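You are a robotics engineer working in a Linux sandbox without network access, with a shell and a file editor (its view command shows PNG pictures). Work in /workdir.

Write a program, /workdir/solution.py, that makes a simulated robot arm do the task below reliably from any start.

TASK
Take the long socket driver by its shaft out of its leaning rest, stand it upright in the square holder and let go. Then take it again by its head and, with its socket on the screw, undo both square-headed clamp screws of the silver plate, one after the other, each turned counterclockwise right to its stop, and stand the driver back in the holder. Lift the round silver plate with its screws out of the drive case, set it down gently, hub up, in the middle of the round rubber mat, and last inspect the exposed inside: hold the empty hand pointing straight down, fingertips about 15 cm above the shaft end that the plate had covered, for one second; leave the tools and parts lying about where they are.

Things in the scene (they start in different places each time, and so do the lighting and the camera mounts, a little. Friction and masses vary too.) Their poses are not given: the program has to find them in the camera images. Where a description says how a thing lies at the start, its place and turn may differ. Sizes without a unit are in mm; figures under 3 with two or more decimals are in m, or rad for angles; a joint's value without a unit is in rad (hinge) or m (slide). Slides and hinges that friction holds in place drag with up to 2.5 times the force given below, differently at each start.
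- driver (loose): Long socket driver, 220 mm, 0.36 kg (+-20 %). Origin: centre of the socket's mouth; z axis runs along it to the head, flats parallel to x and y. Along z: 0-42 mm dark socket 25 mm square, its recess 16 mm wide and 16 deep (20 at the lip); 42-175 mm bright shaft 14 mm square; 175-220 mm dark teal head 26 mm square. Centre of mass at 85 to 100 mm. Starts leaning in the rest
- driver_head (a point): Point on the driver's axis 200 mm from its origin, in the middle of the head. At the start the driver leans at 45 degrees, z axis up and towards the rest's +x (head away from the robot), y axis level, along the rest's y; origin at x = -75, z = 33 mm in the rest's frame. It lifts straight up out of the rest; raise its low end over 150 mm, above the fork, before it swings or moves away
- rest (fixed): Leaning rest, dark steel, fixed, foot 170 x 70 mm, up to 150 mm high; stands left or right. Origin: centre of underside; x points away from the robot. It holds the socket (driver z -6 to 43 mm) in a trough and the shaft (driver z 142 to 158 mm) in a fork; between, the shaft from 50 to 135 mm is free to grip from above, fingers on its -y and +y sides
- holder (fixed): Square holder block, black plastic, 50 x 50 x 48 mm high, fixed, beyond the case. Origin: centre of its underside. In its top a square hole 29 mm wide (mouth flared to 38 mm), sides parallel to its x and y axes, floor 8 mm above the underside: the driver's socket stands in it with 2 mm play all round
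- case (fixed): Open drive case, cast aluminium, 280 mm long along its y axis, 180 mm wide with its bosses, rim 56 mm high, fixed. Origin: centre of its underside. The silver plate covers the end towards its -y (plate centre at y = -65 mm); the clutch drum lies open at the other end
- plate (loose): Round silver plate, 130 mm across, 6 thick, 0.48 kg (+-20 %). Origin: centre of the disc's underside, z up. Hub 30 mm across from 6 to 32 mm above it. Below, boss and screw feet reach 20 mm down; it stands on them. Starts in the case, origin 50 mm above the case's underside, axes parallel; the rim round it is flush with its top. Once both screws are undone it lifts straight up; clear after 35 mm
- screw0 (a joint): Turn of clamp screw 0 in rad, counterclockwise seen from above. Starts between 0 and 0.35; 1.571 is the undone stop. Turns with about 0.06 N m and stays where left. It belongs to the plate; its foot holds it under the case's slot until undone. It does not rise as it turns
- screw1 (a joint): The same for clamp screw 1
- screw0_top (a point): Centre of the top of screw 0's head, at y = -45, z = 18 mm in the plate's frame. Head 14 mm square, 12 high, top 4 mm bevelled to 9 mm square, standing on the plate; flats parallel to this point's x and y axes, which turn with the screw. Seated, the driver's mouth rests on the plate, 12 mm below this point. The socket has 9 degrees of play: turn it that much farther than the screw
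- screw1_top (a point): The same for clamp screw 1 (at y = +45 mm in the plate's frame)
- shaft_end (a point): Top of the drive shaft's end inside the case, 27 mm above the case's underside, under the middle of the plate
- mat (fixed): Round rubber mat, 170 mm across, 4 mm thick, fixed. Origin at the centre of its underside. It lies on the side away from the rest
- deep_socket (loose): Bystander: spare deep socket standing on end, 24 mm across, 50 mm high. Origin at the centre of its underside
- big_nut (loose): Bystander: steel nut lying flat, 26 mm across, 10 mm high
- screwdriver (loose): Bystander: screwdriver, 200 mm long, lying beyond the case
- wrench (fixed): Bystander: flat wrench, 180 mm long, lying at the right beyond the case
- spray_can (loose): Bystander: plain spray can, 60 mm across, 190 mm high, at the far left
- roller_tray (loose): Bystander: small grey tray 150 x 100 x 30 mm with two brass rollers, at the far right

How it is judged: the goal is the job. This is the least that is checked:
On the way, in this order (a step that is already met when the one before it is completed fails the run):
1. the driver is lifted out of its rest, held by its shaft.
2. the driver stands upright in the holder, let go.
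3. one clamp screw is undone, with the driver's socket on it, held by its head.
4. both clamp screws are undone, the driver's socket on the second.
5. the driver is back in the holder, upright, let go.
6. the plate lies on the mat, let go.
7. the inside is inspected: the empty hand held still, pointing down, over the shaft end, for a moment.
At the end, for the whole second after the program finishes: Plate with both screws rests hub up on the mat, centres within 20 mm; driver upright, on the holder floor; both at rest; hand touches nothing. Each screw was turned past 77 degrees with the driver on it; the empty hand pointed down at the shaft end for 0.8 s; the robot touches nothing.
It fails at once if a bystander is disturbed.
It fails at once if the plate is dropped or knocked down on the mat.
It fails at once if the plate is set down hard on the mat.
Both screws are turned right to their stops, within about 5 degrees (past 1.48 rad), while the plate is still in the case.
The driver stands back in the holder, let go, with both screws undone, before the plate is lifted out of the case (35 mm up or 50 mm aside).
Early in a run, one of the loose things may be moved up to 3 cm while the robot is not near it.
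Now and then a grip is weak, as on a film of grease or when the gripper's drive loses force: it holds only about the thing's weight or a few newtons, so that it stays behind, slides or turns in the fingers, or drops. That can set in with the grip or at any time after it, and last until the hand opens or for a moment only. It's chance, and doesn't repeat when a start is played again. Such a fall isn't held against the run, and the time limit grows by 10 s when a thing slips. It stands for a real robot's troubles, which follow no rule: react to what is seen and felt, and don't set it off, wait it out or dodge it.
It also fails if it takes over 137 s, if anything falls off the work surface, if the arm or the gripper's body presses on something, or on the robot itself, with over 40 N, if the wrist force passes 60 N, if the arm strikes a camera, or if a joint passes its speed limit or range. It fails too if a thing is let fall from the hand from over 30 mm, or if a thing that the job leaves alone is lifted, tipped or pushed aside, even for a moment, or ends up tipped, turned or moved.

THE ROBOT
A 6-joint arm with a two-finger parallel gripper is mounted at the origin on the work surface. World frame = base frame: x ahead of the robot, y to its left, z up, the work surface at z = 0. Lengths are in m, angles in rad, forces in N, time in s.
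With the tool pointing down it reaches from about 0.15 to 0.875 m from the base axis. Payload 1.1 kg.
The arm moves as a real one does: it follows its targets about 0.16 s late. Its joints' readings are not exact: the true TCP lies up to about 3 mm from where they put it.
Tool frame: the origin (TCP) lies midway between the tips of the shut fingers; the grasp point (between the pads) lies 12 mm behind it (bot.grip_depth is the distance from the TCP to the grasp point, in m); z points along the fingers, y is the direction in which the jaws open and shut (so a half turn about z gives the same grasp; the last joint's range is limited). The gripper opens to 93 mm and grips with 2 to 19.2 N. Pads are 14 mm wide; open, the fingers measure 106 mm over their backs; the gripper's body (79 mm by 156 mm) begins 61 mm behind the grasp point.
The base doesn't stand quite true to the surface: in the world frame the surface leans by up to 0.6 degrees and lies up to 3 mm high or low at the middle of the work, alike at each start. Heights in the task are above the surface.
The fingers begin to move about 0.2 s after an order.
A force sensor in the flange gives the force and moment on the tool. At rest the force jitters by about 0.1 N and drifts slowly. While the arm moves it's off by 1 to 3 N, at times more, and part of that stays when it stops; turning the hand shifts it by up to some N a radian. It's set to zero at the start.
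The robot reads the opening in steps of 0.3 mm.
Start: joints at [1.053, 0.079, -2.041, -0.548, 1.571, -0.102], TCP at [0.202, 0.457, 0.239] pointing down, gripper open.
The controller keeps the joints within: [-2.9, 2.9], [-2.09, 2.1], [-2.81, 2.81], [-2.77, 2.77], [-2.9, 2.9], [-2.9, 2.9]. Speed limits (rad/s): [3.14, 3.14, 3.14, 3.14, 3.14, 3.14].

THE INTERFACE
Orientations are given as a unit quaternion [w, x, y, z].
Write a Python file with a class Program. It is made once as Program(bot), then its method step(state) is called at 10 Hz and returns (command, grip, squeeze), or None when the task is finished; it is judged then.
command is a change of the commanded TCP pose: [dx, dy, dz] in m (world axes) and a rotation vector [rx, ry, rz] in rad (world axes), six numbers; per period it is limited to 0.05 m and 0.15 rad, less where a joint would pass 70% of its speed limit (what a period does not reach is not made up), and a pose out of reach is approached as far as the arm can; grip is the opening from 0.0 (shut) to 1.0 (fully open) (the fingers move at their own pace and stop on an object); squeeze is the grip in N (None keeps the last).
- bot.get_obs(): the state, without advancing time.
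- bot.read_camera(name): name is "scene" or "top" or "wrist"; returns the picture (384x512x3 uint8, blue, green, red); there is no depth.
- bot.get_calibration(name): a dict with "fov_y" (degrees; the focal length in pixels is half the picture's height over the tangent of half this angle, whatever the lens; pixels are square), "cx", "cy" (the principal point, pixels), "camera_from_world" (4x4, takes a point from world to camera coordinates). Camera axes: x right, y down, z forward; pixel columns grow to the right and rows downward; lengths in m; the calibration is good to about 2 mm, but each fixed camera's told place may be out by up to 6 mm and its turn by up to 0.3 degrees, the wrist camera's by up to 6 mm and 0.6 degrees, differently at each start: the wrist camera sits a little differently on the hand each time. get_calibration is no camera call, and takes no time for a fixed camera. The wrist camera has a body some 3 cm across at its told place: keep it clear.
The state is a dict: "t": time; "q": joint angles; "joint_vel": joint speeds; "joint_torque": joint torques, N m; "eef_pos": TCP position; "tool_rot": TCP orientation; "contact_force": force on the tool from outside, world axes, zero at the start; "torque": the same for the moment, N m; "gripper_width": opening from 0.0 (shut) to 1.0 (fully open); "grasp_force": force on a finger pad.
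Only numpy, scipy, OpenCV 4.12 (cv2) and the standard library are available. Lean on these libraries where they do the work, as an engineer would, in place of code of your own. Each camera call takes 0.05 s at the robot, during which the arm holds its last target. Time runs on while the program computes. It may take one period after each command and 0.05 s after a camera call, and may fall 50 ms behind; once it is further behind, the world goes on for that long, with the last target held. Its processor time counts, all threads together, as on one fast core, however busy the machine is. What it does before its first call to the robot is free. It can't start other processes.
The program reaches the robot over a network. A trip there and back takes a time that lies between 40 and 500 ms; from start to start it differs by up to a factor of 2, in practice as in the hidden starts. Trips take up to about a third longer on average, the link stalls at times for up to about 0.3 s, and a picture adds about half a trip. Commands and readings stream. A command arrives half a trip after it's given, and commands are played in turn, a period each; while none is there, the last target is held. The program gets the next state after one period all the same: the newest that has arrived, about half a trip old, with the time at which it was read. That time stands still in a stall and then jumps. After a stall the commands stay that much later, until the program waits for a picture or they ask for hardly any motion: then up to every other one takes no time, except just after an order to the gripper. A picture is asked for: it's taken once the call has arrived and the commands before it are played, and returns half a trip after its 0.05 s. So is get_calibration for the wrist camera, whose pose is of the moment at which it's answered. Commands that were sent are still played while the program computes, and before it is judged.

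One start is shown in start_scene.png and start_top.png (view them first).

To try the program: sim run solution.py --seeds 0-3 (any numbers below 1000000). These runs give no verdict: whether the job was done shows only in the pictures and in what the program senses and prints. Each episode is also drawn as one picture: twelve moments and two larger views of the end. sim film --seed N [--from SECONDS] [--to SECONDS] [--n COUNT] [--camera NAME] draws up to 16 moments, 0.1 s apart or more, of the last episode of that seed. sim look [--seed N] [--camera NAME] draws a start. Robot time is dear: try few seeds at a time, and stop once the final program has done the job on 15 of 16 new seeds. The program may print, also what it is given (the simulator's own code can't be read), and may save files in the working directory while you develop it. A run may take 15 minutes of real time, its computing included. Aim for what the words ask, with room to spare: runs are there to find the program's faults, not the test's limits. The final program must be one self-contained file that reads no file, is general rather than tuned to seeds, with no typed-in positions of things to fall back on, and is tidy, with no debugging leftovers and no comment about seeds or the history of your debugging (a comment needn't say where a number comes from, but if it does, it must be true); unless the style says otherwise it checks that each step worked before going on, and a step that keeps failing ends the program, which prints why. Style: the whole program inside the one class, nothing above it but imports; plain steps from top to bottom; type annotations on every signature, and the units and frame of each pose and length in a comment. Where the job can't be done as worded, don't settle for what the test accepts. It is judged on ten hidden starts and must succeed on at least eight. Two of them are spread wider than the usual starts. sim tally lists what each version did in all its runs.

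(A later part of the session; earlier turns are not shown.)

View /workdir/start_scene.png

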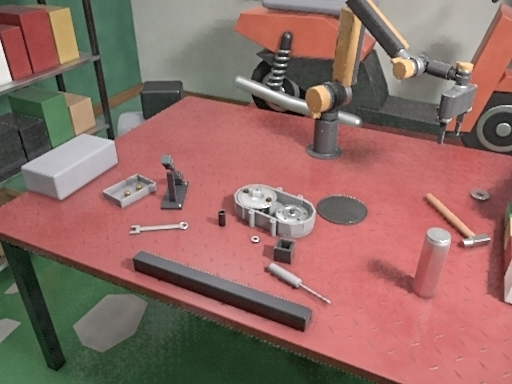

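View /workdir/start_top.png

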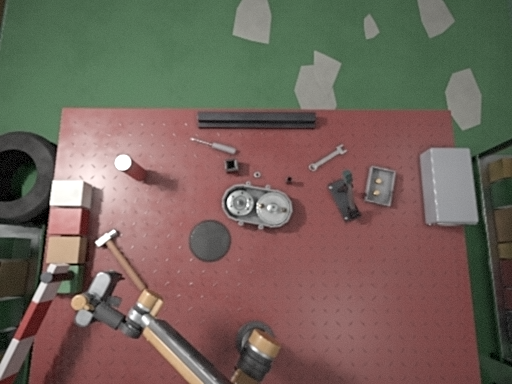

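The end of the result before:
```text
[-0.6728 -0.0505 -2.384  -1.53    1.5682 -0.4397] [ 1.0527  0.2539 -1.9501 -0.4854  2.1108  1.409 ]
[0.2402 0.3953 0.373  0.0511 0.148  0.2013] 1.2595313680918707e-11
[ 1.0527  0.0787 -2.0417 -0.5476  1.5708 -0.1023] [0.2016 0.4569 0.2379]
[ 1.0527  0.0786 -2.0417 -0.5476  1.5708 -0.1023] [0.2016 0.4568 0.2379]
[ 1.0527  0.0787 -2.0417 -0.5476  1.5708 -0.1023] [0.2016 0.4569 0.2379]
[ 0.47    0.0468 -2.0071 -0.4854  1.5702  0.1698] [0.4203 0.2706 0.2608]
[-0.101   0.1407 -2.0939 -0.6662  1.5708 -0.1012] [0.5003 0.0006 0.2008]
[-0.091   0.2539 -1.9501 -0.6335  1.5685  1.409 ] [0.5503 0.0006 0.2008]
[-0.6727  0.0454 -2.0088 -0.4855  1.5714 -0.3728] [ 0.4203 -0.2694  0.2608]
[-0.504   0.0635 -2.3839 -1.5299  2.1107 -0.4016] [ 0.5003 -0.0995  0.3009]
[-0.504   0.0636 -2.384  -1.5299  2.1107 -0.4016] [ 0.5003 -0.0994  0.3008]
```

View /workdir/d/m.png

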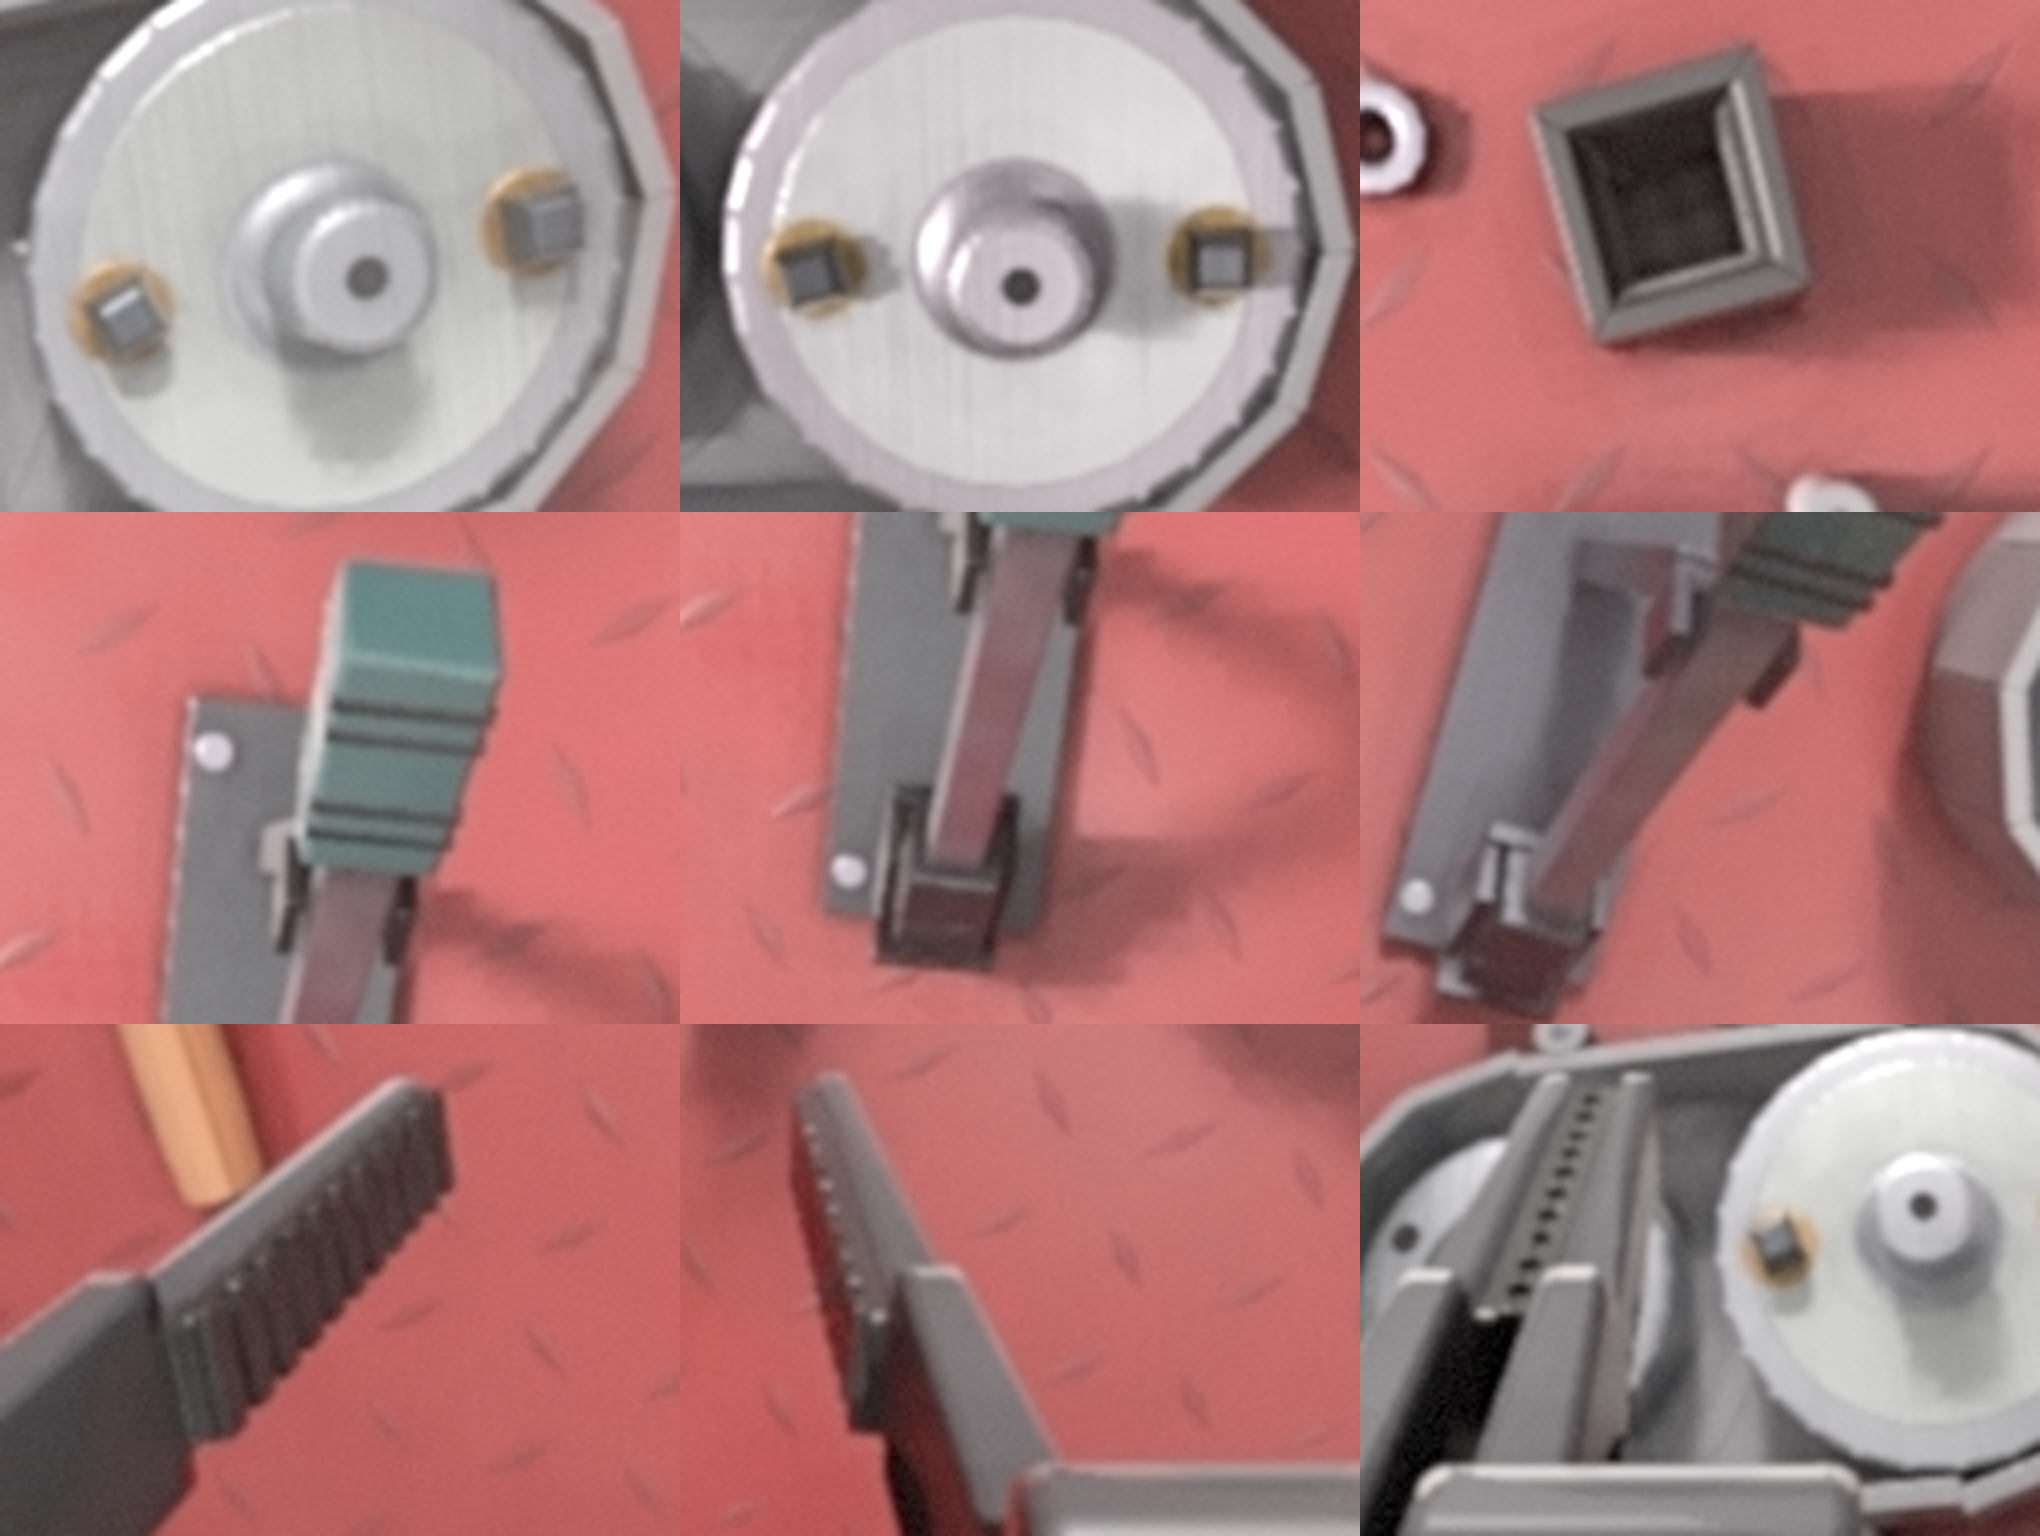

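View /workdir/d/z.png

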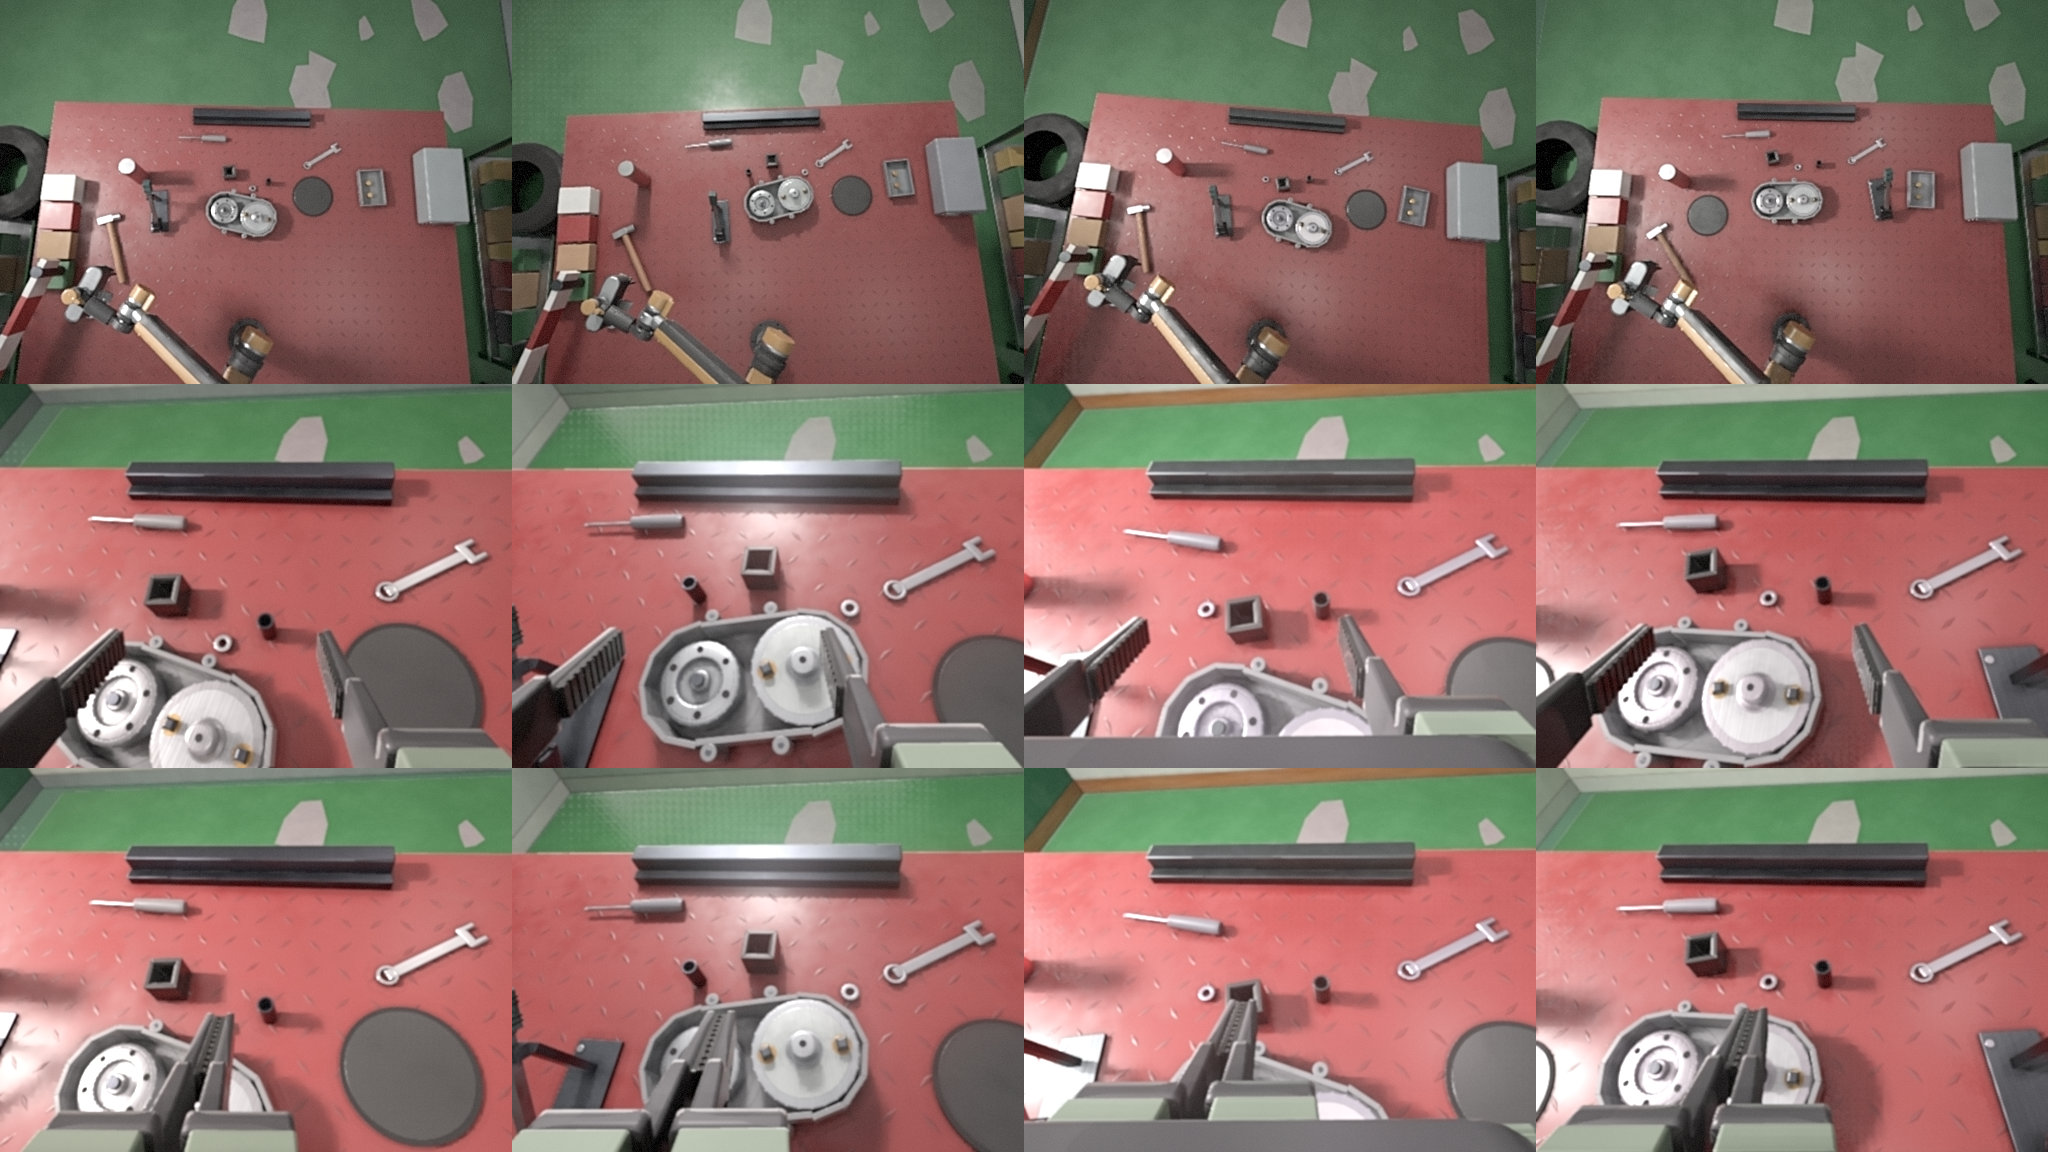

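```bash
cd /workdir; cat > a3.py <<'E'
import pickle,glob,numpy as np,cv2,time,itertools
from scipy.spatial.transform import Rotation as Ro
from scipy.optimize import least_squares
np.set_printoptions(precision=4,suppress=True,linewidth=200)
P=[pickle.load(open(f,'rb')) for f in sorted(glob.glob('d/p1_*'))]
def pose(o):
    T=np.eye(4);T[:3,:3]=Ro.from_quat(o['tool_rot'],scalar_first=True).as_matrix();T[:3,3]=o['eef_pos'];return T
def D(x):
    T=np.eye(4);T[:3,:3]=Ro.from_rotvec(x[3:6]).as_matrix();T[:3,3]=x[:3];return T
vis=[]
for log,pics in P:
    W=pics[2:8]; k=W[0][2]; f=192/np.tan(np.radians(k['fov_y'])/2); c=np.array([k['cx'],k['cy']])
    X=np.linalg.inv(k['camera_from_world']@pose(W[0][4]))
    Ts=[pose(w[3]) for w in W]
    def back(uv,T,x):
        n=(uv-c-x[11:13])/(f*(1+x[10])); n=n*(1+x[9]*(n**2).sum(1,keepdims=True))
        C=T@X@D(x); d=np.c_[n,np.ones(len(n))]@C[:3,:3].T; o=C[:3,3]
        N=np.array([-x[7],-x[8],1]); s=(x[6]-x[7]*.5-o@N)/(d@N)
        return o+d*s[:,None]
    # rectified
    res=.001; G=[]
    for w,T in zip(W,Ts):
        uv=np.float32([[0,100],[511,100],[511,383],[0,383]]); g=back(uv,T,np.zeros(13))[:,:2]
        H=cv2.getPerspectiveTransform(uv,np.float32((g-[0,-.7])/res))
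        im=w[1]; b=im.astype(np.float32); red=((b[...,2]-b[...,1])>.22*b[...,2]).astype(np.uint8); red=cv2.erode(cv2.morphologyEx(red,cv2.MORPH_CLOSE,np.ones((5,5))),np.ones((9,9)))
        g=np.log(b.sum(2)+10); g=cv2.GaussianBlur(g,(0,0),1)-cv2.GaussianBlur(g,(0,0),4)
        G.append((cv2.warpPerspective(g*red,H,(1000,1400)),cv2.warpPerspective(red,H,(1000,1400)),H))
    M=[]
    for i,j in itertools.combinations(range(len(W)),2):
        m=cv2.erode(G[i][1]&G[j][1],np.ones((33,33)))
        pts=cv2.goodFeaturesToTrack(G[i][0],80,.05,18,mask=m,blockSize=9)
        if pts is None: continue
        A=[];B=[]
        for u,v in pts[:,0].astype(int):
            if min(u,v)<45 or u>950 or v>1350: continue
            r=cv2.matchTemplate(G[j][0][v-40:v+41,u-40:u+41],G[i][0][v-16:v+17,u-16:u+17],cv2.TM_CCOEFF_NORMED)
            _,s,_,(a,b)=cv2.minMaxLoc(r)
            if s>.7 and 0<a<48 and 0<b<48:
                da=.5*(r[b,a-1]-r[b,a+1])/(r[b,a-1]-2*s+r[b,a+1]);db=.5*(r[b-1,a]-r[b+1,a])/(r[b-1,a]-2*s+r[b+1,a])
                A.append((u,v));B.append((u+a+da-24,v+b+db-24))
        if len(A)>3:
            M.append((i,j,cv2.perspectiveTransform(np.float64([A]),np.linalg.inv(G[i][2]))[0],cv2.perspectiveTransform(np.float64([B]),np.linalg.inv(G[j][2]))[0]))
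    print([(i,j,len(a)) for i,j,a,b in M])
    for sig in ([1e-6,1e-6,1e-4,1e-4],[.2,1e-6,1e-4,1e-4],[.2,.03,5,5]):
        S=np.r_[[.004]*3,[.007]*3,.003,.01,.01,sig]
        fun=lambda y:np.r_[np.concatenate([(back(a,Ts[i],y*S)-back(b,Ts[j],y*S))[:,:2].ravel()/.0005 for i,j,a,b in M]),y]
        r=least_squares(fun,np.zeros(13),loss='soft_l1');r=least_squares(fun,r.x,loss='cauchy');x=r.x*S
        print(x[:3]*1e3,np.degrees(x[3:6]),x[6]*1e3,np.degrees(x[7:9]),x[9:],'med',np.median(np.abs(r.fun))*.5,r.cost)
    vis.append(np.hstack([np.clip(128+g[0][400:1100,300:900]*1500,0,255) for g in G[1:4]]))
cv2.imwrite('d/m.png',np.vstack(vis[:2]))
E
python3 a3.py
```

View /workdir/d/m.png

```text
[(0, 1, 7), (0, 2, 4), (1, 2, 10), (1, 3, 6), (1, 4, 5), (2, 5, 15), (3, 4, 9), (3, 5, 10)]
[-6.2414 -5.044  -4.1463] [ 0.0275  0.5457 -0.9843] -0.6425705785081915 [-0.4981 -0.1671] [-0. -0.  0.  0.] med 0.8378059727408294 128.67723438057564
[-5.8675 -5.3815 -4.6527] [-0.0247  0.5111 -0.9813] -0.9404777743240837 [-0.438  -0.2113] [-0.0067 -0.      0.     -0.    ] med 0.7323867224296177 126.7292560058532
[-4.9507 -6.0907 -3.6343] [ 0.072   0.5972 -0.989 ] -0.9390108957686034 [-0.3778 -0.2815] [-0.005  -0.001   1.2034 -1.2108] med 0.7445071110818282 125.7066618206459
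[(0, 3, 5), (2, 4, 40), (2, 5, 7), (3, 4, 17)]
[ 1.2737 -6.3642  2.9258] [-0.1745  0.5307 -0.5678] -3.245037653934835 [-0.4812 -0.0725] [-0. -0.  0.  0.] med 0.36572153185323547 83.56937491568058
[ 1.2428 -6.513   2.7997] [-0.1937  0.5355 -0.5673] -3.2234792104015235 [-0.4723 -0.0687] [-0.0012  0.      0.     -0.    ] med 0.36209882173254826 83.42095052823962
[ 5.0556 -0.13   -0.3897] [ 0.0426  0.7902 -0.7137] 0.6184860069912285 [-0.2028 -0.3419] [0.0006 0.0002 5.2218 3.0656] med 0.343351690650362 80.8092346371663
[(0, 1, 5), (1, 2, 13), (1, 3, 9), (2, 3, 27), (2, 4, 11), (2, 5, 9)]
[-4.561  -1.2222 -2.8613] [-0.1588  0.675  -0.4833] -2.6633430691863174 [-0.7301 -0.2607] [-0.  0.  0. -0.] med 0.7902323562061359 141.93506148573712
[-4.4086 -1.2455 -3.0058] [-0.1526  0.6521 -0.484 ] -2.7429015620968613 [-0.6397 -0.2342] [-0.0028  0.      0.     -0.    ] med 0.7918017032919056 141.85795244833872
[ -2.8422  -0.9745 -11.8818] [ 0.0497  0.7955 -0.4367] -2.0498917248881225 [-0.3132 -0.3205] [-0.0081  0.021   2.4184 -1.2493] med 0.70526571689844 137.55680835296312
[(0, 1, 4), (1, 2, 23), (1, 3, 9), (1, 4, 7), (2, 5, 5), (3, 4, 11), (3, 5, 4)]
[-7.0008 -2.989   2.7981] [ 0.0223  1.0119 -0.7293] -0.11695215721242277 [ 0.1612 -0.1253] [ 0. -0. -0.  0.] med 1.0422669776095628 131.79850355562246
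[-7.7292 -1.2118  4.5699] [ 0.2482  1.0809 -0.7383] -0.35508763184826664 [ 0.1045 -0.1989] [ 0.0136 -0.      0.      0.    ] med 0.9014477453598568 127.22350755539057
[-7.3767  4.2729  4.9661] [ 0.0874  0.904  -0.6957] 1.5324348666236454 [-0.1252 -0.0511] [ 0.0101 -0.0088 -0.5074  4.7626] med 0.8714957288664671 122.0175432617611
[ WARN:0@3.619] global loadsave.cpp:1063 imwrite_ Unsupported depth image for selected encoder is fallbacked to CV_8U.
```

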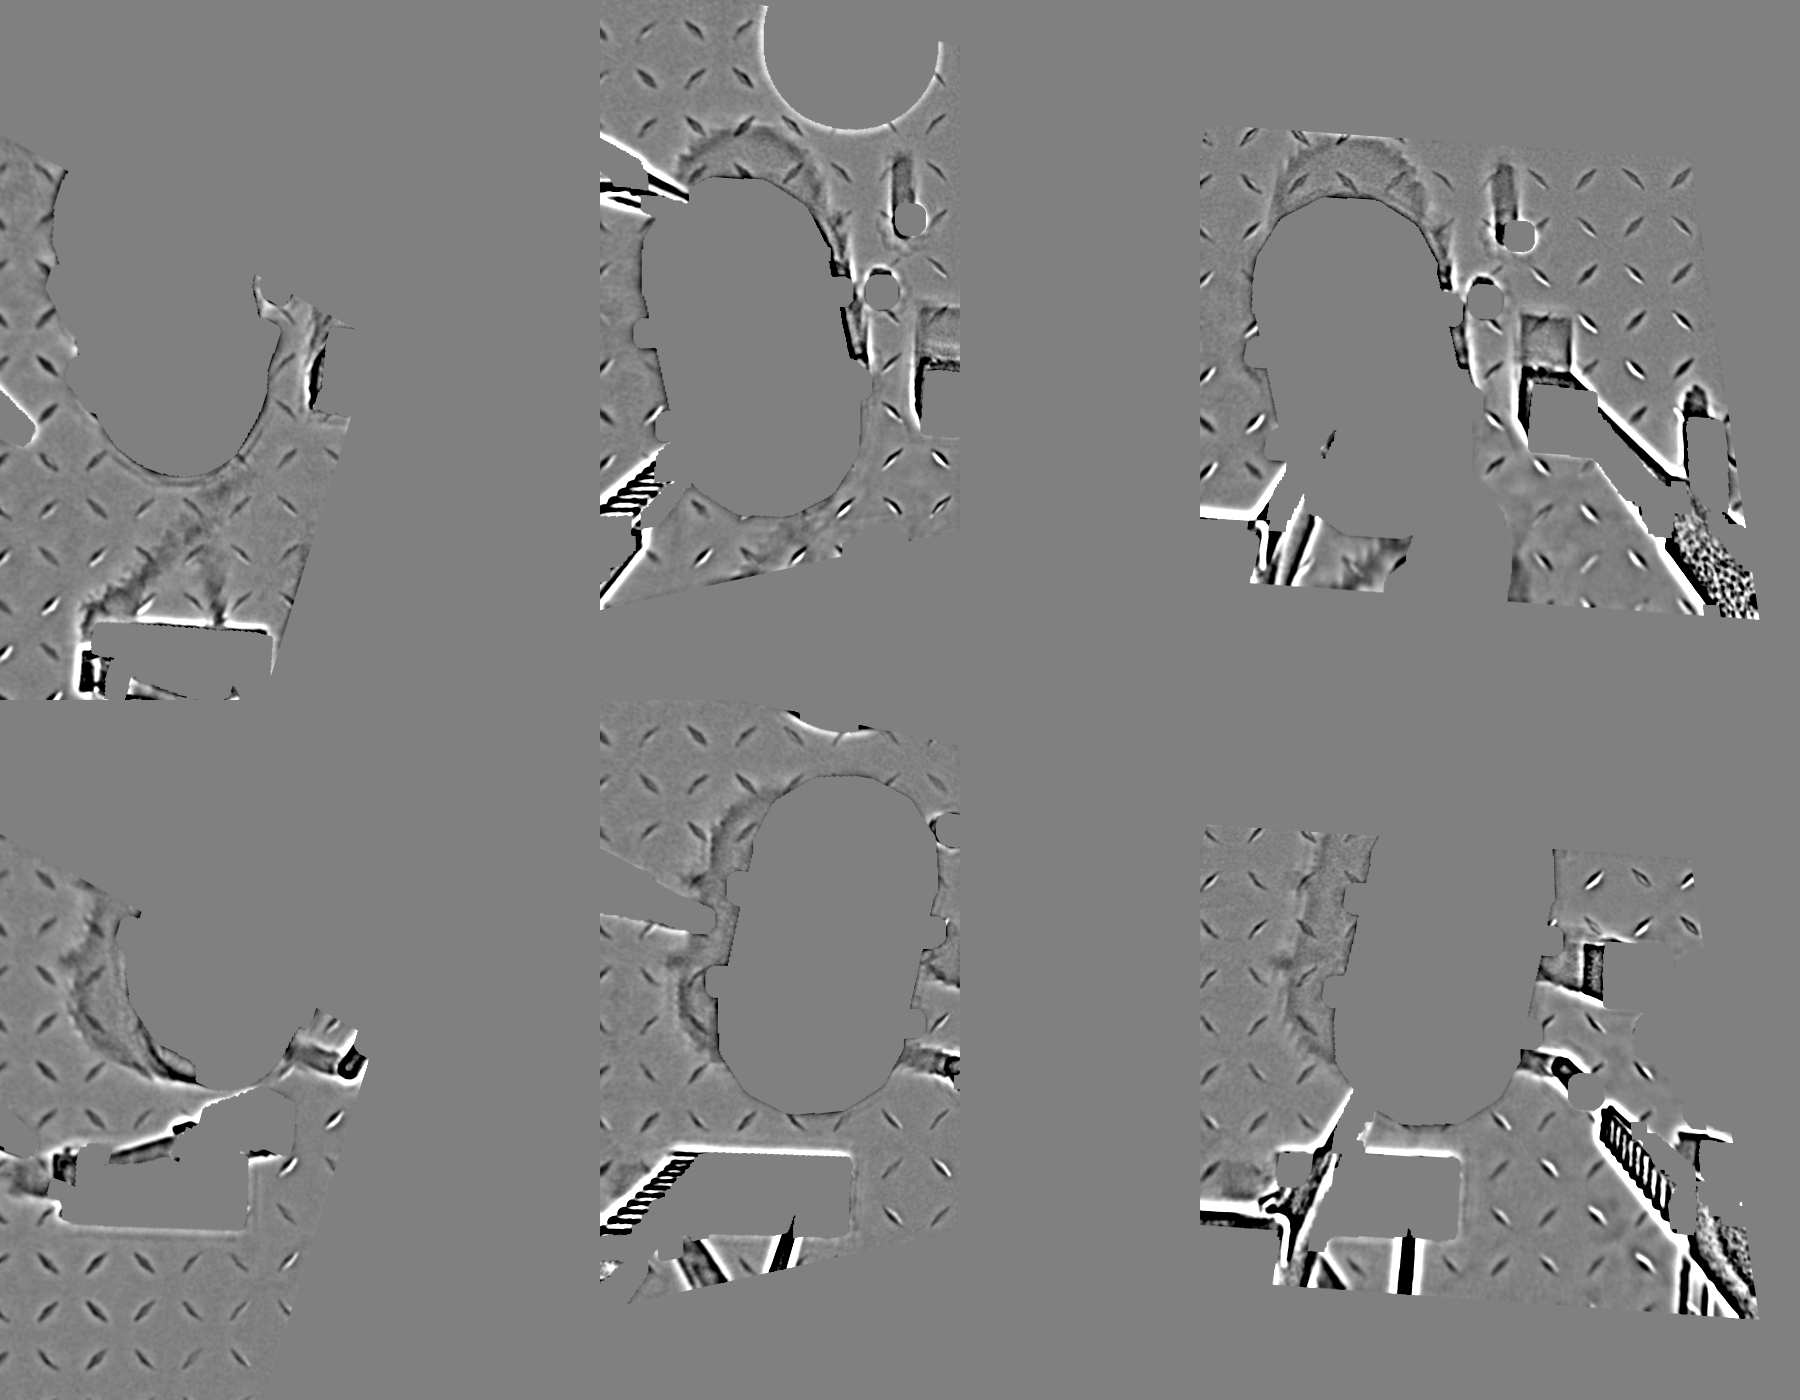

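```bash
cd /workdir; cat > a4.py <<'E'
import pickle,glob,numpy as np,cv2
from scipy.spatial.transform import Rotation as Ro
np.set_printoptions(precision=2,suppress=True,linewidth=200)
P=[pickle.load(open(f,'rb')) for f in sorted(glob.glob('d/p1_*'))]
def z(im,x,y,w,h,s):
    o=cv2.resize(im[y:y+h,x:x+w],None,fx=s,fy=s,interpolation=cv2.INTER_CUBIC)
    for u in range(0,w,10):
        cv2.putText(o,str(x+u),(int((u+.5)*s),12),0,.35,(0,255,255)); 
        for v in range(0,h,10): cv2.circle(o,(int((u+.5)*s),int((v+.5)*s)),1,(0,255,255),-1)
    for v in range(0,h,10): cv2.putText(o,str(y+v),(0,int((v+.5)*s)),0,.35,(0,255,255))
    return o
p=P[3][1]
cv2.imwrite('d/m.png',np.vstack([z(p[4][1],30,50,330,220,6)]))
cv2.imwrite('d/z.png',np.vstack([np.hstack([z(p[6][1],0,230,140,150,5),z(p[6][1],300,230,140,150,5),z(p[8][1],140,230,140,150,5)]) for p in (P[3][1],P[1][1])]))
E
python3 a4.py
```

View /workdir/d/m.png

View /workdir/d/z.png

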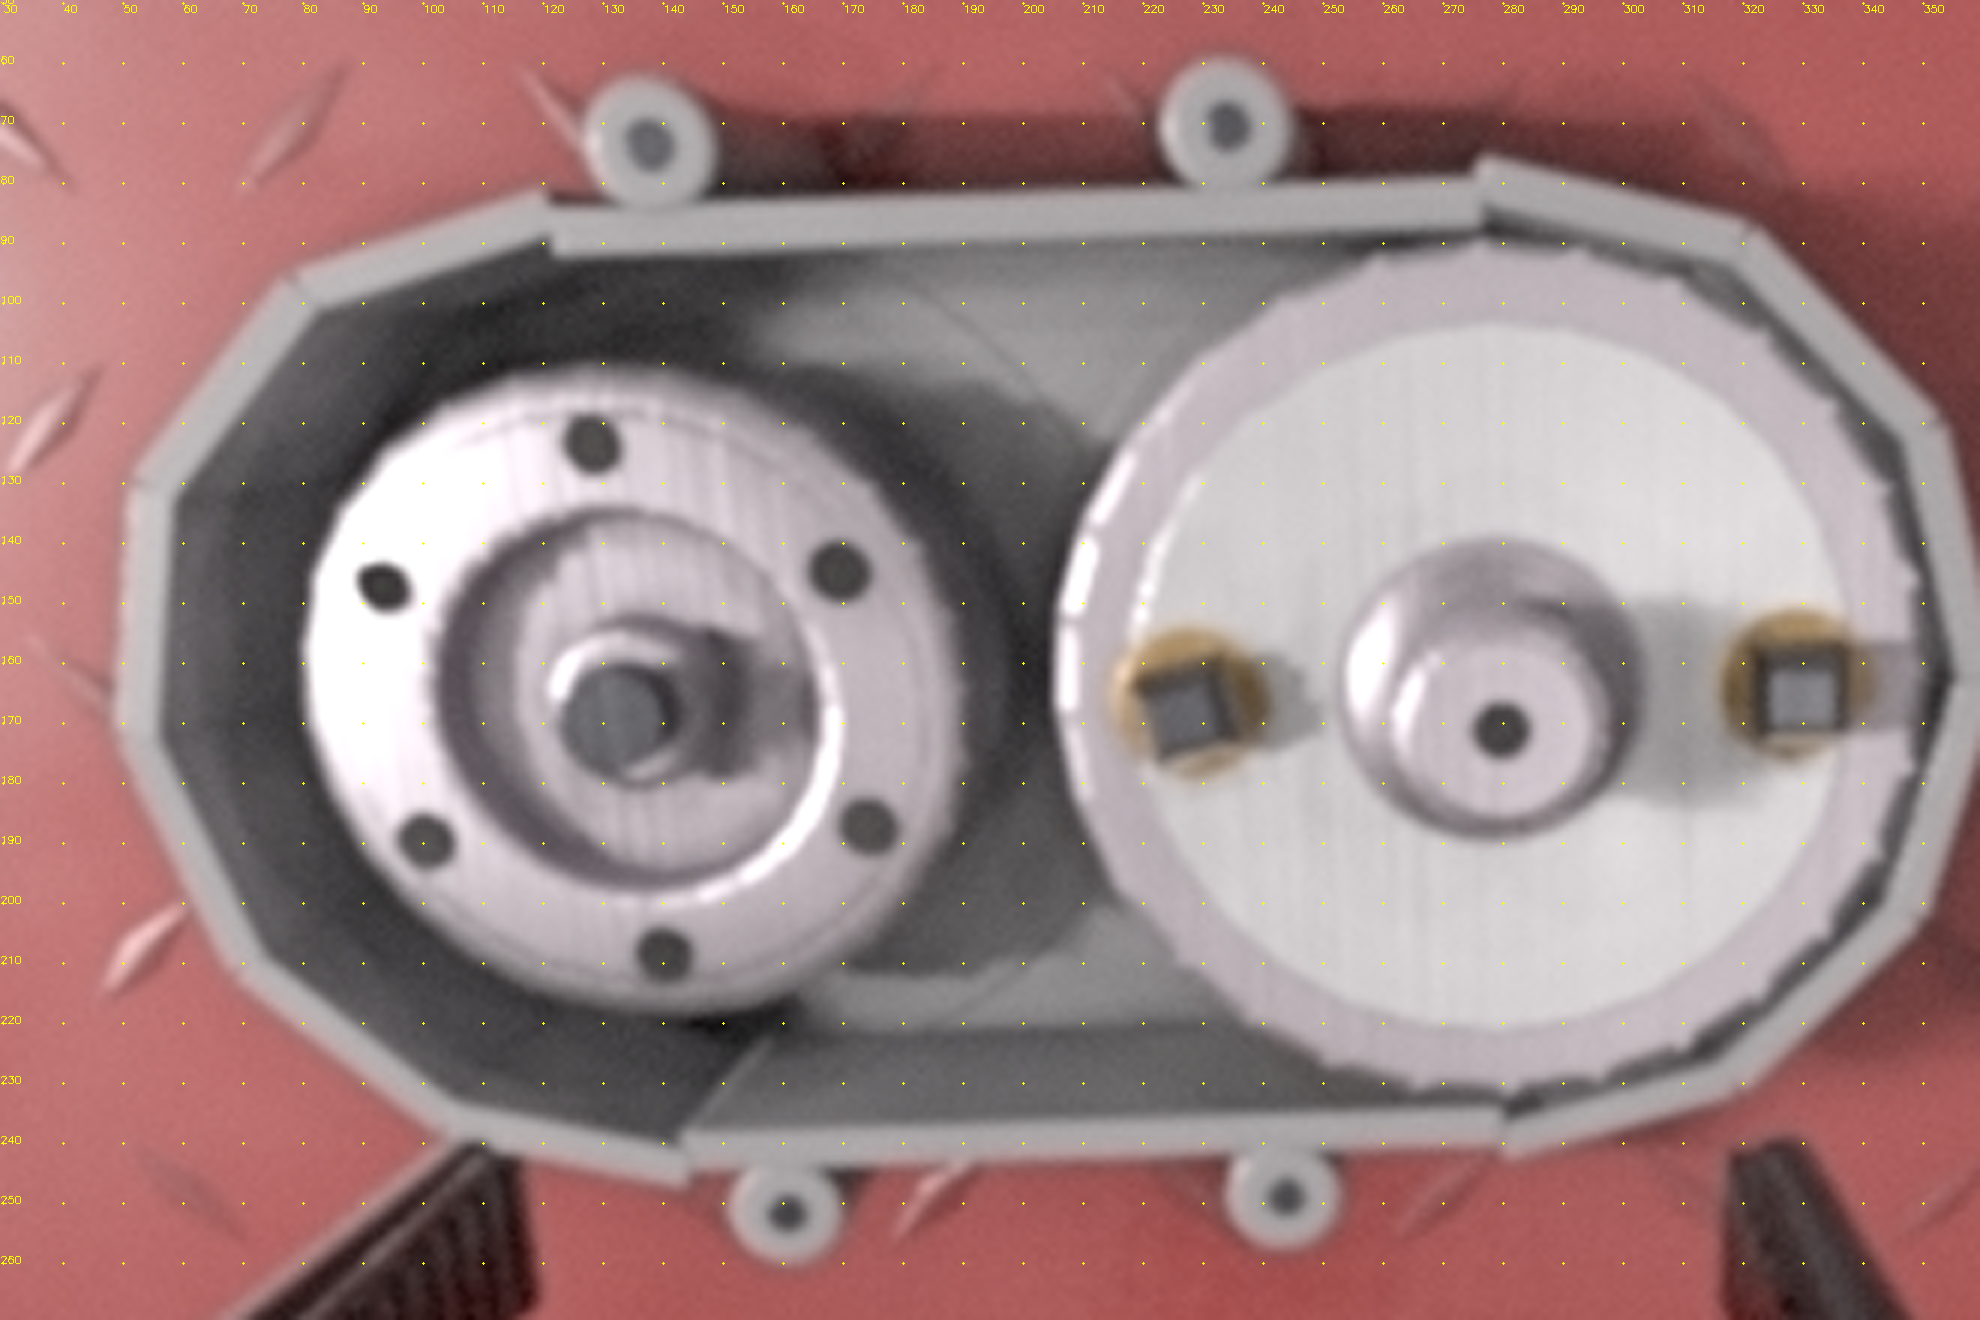

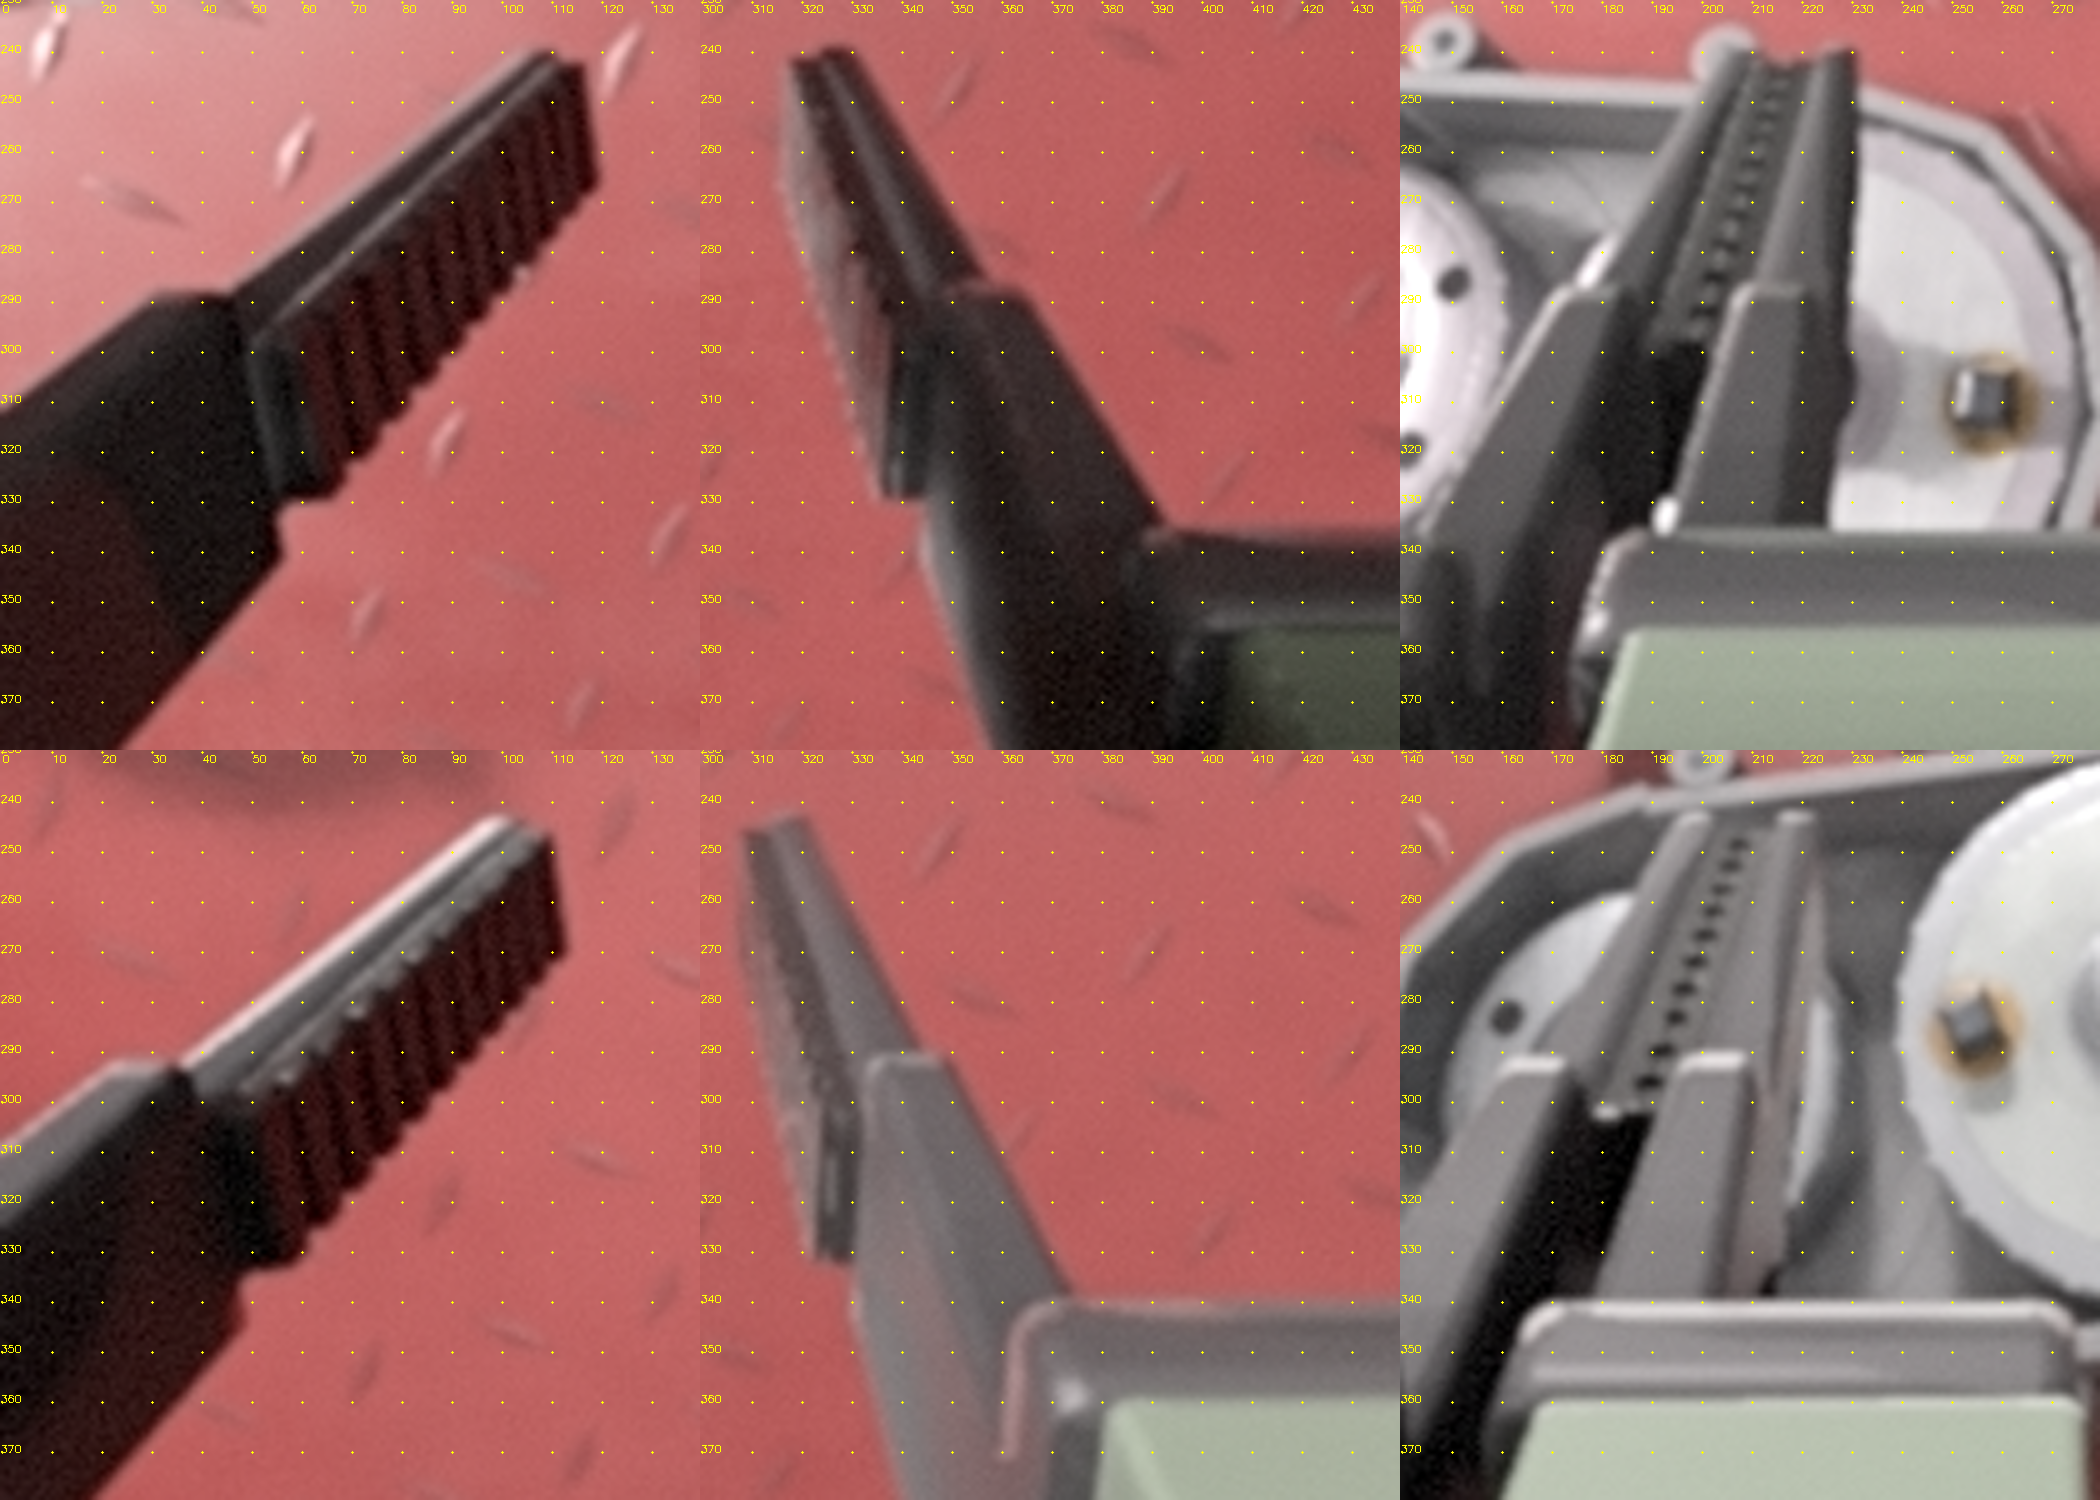

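```bash
cd /workdir; cat > a5.py <<'E'
exec(open('a4.py').read().split('def z')[0])
def pose(o):
    T=np.eye(4);T[:3,:3]=Ro.from_quat(o['tool_rot'],scalar_first=True).as_matrix();T[:3,3]=o['eef_pos'];return T
w=P[3][1][4];k=w[2];f=192/np.tan(np.radians(k['fov_y'])/2); c=np.array([k['cx'],k['cy']])
X=np.linalg.inv(k['camera_from_world']@pose(w[4]));C=pose(w[3])@X
def b(uv,z):
    d=C[:3,:3]@np.r_[(np.array(uv)-c)/f,1];return (C[:3,3]+d*(z/1e3-C[2,3])/d[2])*1e3
w0,w1=b((329,163.7),56),b((228,166.7),56);print(np.linalg.norm(w0-w1))
y=(w1-w0)/np.linalg.norm(w1-w0);x=np.cross(y,[0,0,1]);o=(w0+w1)/2+65*y
L=lambda uv,z=56:np.array([(b(uv,z)-o)@x,(b(uv,z)-o)@y])
for n,uv,z in [('boss',(138,73.7),56),('boss',(234,70.5),56),('boss',(160.8,251.7),56),('boss',(243.8,249),56),('bossedge',(245,70),56),('bosshole',(238,70.5),56),('hub',(279.7,171.3),82),('hubdot',(284.5,171.3),82),('hubtop',(297,171),82),('washer',(341.5,163.5),56),('inner',(279,103.5),56),('outer',(279,90),56),('hubbase',(303,164),56),('rim',(200,81.5),56),('rim',(200,90),56),('rim',(200,243),56),('rim',(200,236),56),('end',(49,170),56),('end',(57,170),56),('v',(77,96),56),('v',(52,129),56),('v',(322,88),56),('v',(353,120),56),('v',(279,76),56)]:print(n,L(uv,z))
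for z in (36,44,52):print(z,[L(uv,z) for uv in [(128.3,123.7),(169.3,144.8),(174.2,187.3),(140,208.5),(100.5,190),(93.3,147.3),(98,147.3),(134,111),(79.5,165)]])
for l,r in [((116,243),(318,242)),((119.5,266.5),(315.5,266)),((66,329),(336.5,329)),((109.5,246.5),(308.5,246)),((113,270),(307,269)),((59,333),(323,332))]:
    d=f*93.1/(r[0]-l[0]);m=(np.array(l)+r)/2;print(X[:3,:3]@np.r_[(m-c)/f*d,d]+X[:3,3]*1e3)
E
python3 a5.py
```

```text
91.27693077869631
boss [81.69 51.13]
boss [ 81.77 -29.48]
boss [-82.46  51.43]
boss [-82.02 -29.65]
bossedge [ 81.89 -38.69]
bosshole [ 81.67 -32.82]
hub [  0.23 -65.12]
hubdot [  0.11 -69.08]
hubtop [  0.05 -79.4 ]
washer [  -0.16 -121.91]
inner [ 53.93 -66.57]
outer [ 65.02 -66.79]
hubbase [  0.43 -87.19]
rim [73.91 -0.31]
rim [67.06  0.28]
rim [-74.38  12.41]
rim [-67.05  11.78]
end [  1.86 143.23]
end [  1.64 135.97]
v [ 65.35 105.65]
v [ 38.33 132.81]
v [  65.54 -103.26]
v [  38.09 -130.65]
v [ 76.28 -67.01]
36 [array([39.55, 73.67]), array([18.73, 37.6 ]), array([-23.21,  37.43]), array([-44.2 ,  74.11]), array([-23.77, 110.49]), array([ 18.54, 110.2 ]), array([ 18.41, 105.73]), array([50.89, 66.73]), array([  1.87, 126.54])]
44 [array([40.07, 70.31]), array([19.79, 35.17]), array([-21.06,  35.01]), array([-41.5 ,  70.74]), array([-21.6 , 106.16]), array([ 19.61, 105.89]), array([ 19.48, 101.53]), array([51.12, 63.54]), array([  3.37, 121.8 ])]
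52 [array([40.6 , 66.94]), array([20.86, 32.74]), array([-18.9 ,  32.59]), array([-38.8 ,  67.36]), array([-19.43, 101.84]), array([ 20.68, 101.57]), array([20.55, 97.33]), array([51.35, 60.36]), array([  4.87, 117.06])]
[ 5.7   0.93 -5.89]
[-7.14  0.48 -4.78]
[ -6.5    1.28 -48.72]
[ 3.03 -3.15 -4.3 ]
[-9.44 -3.36 -3.78]
[ -9.58  -2.88 -46.75]
```

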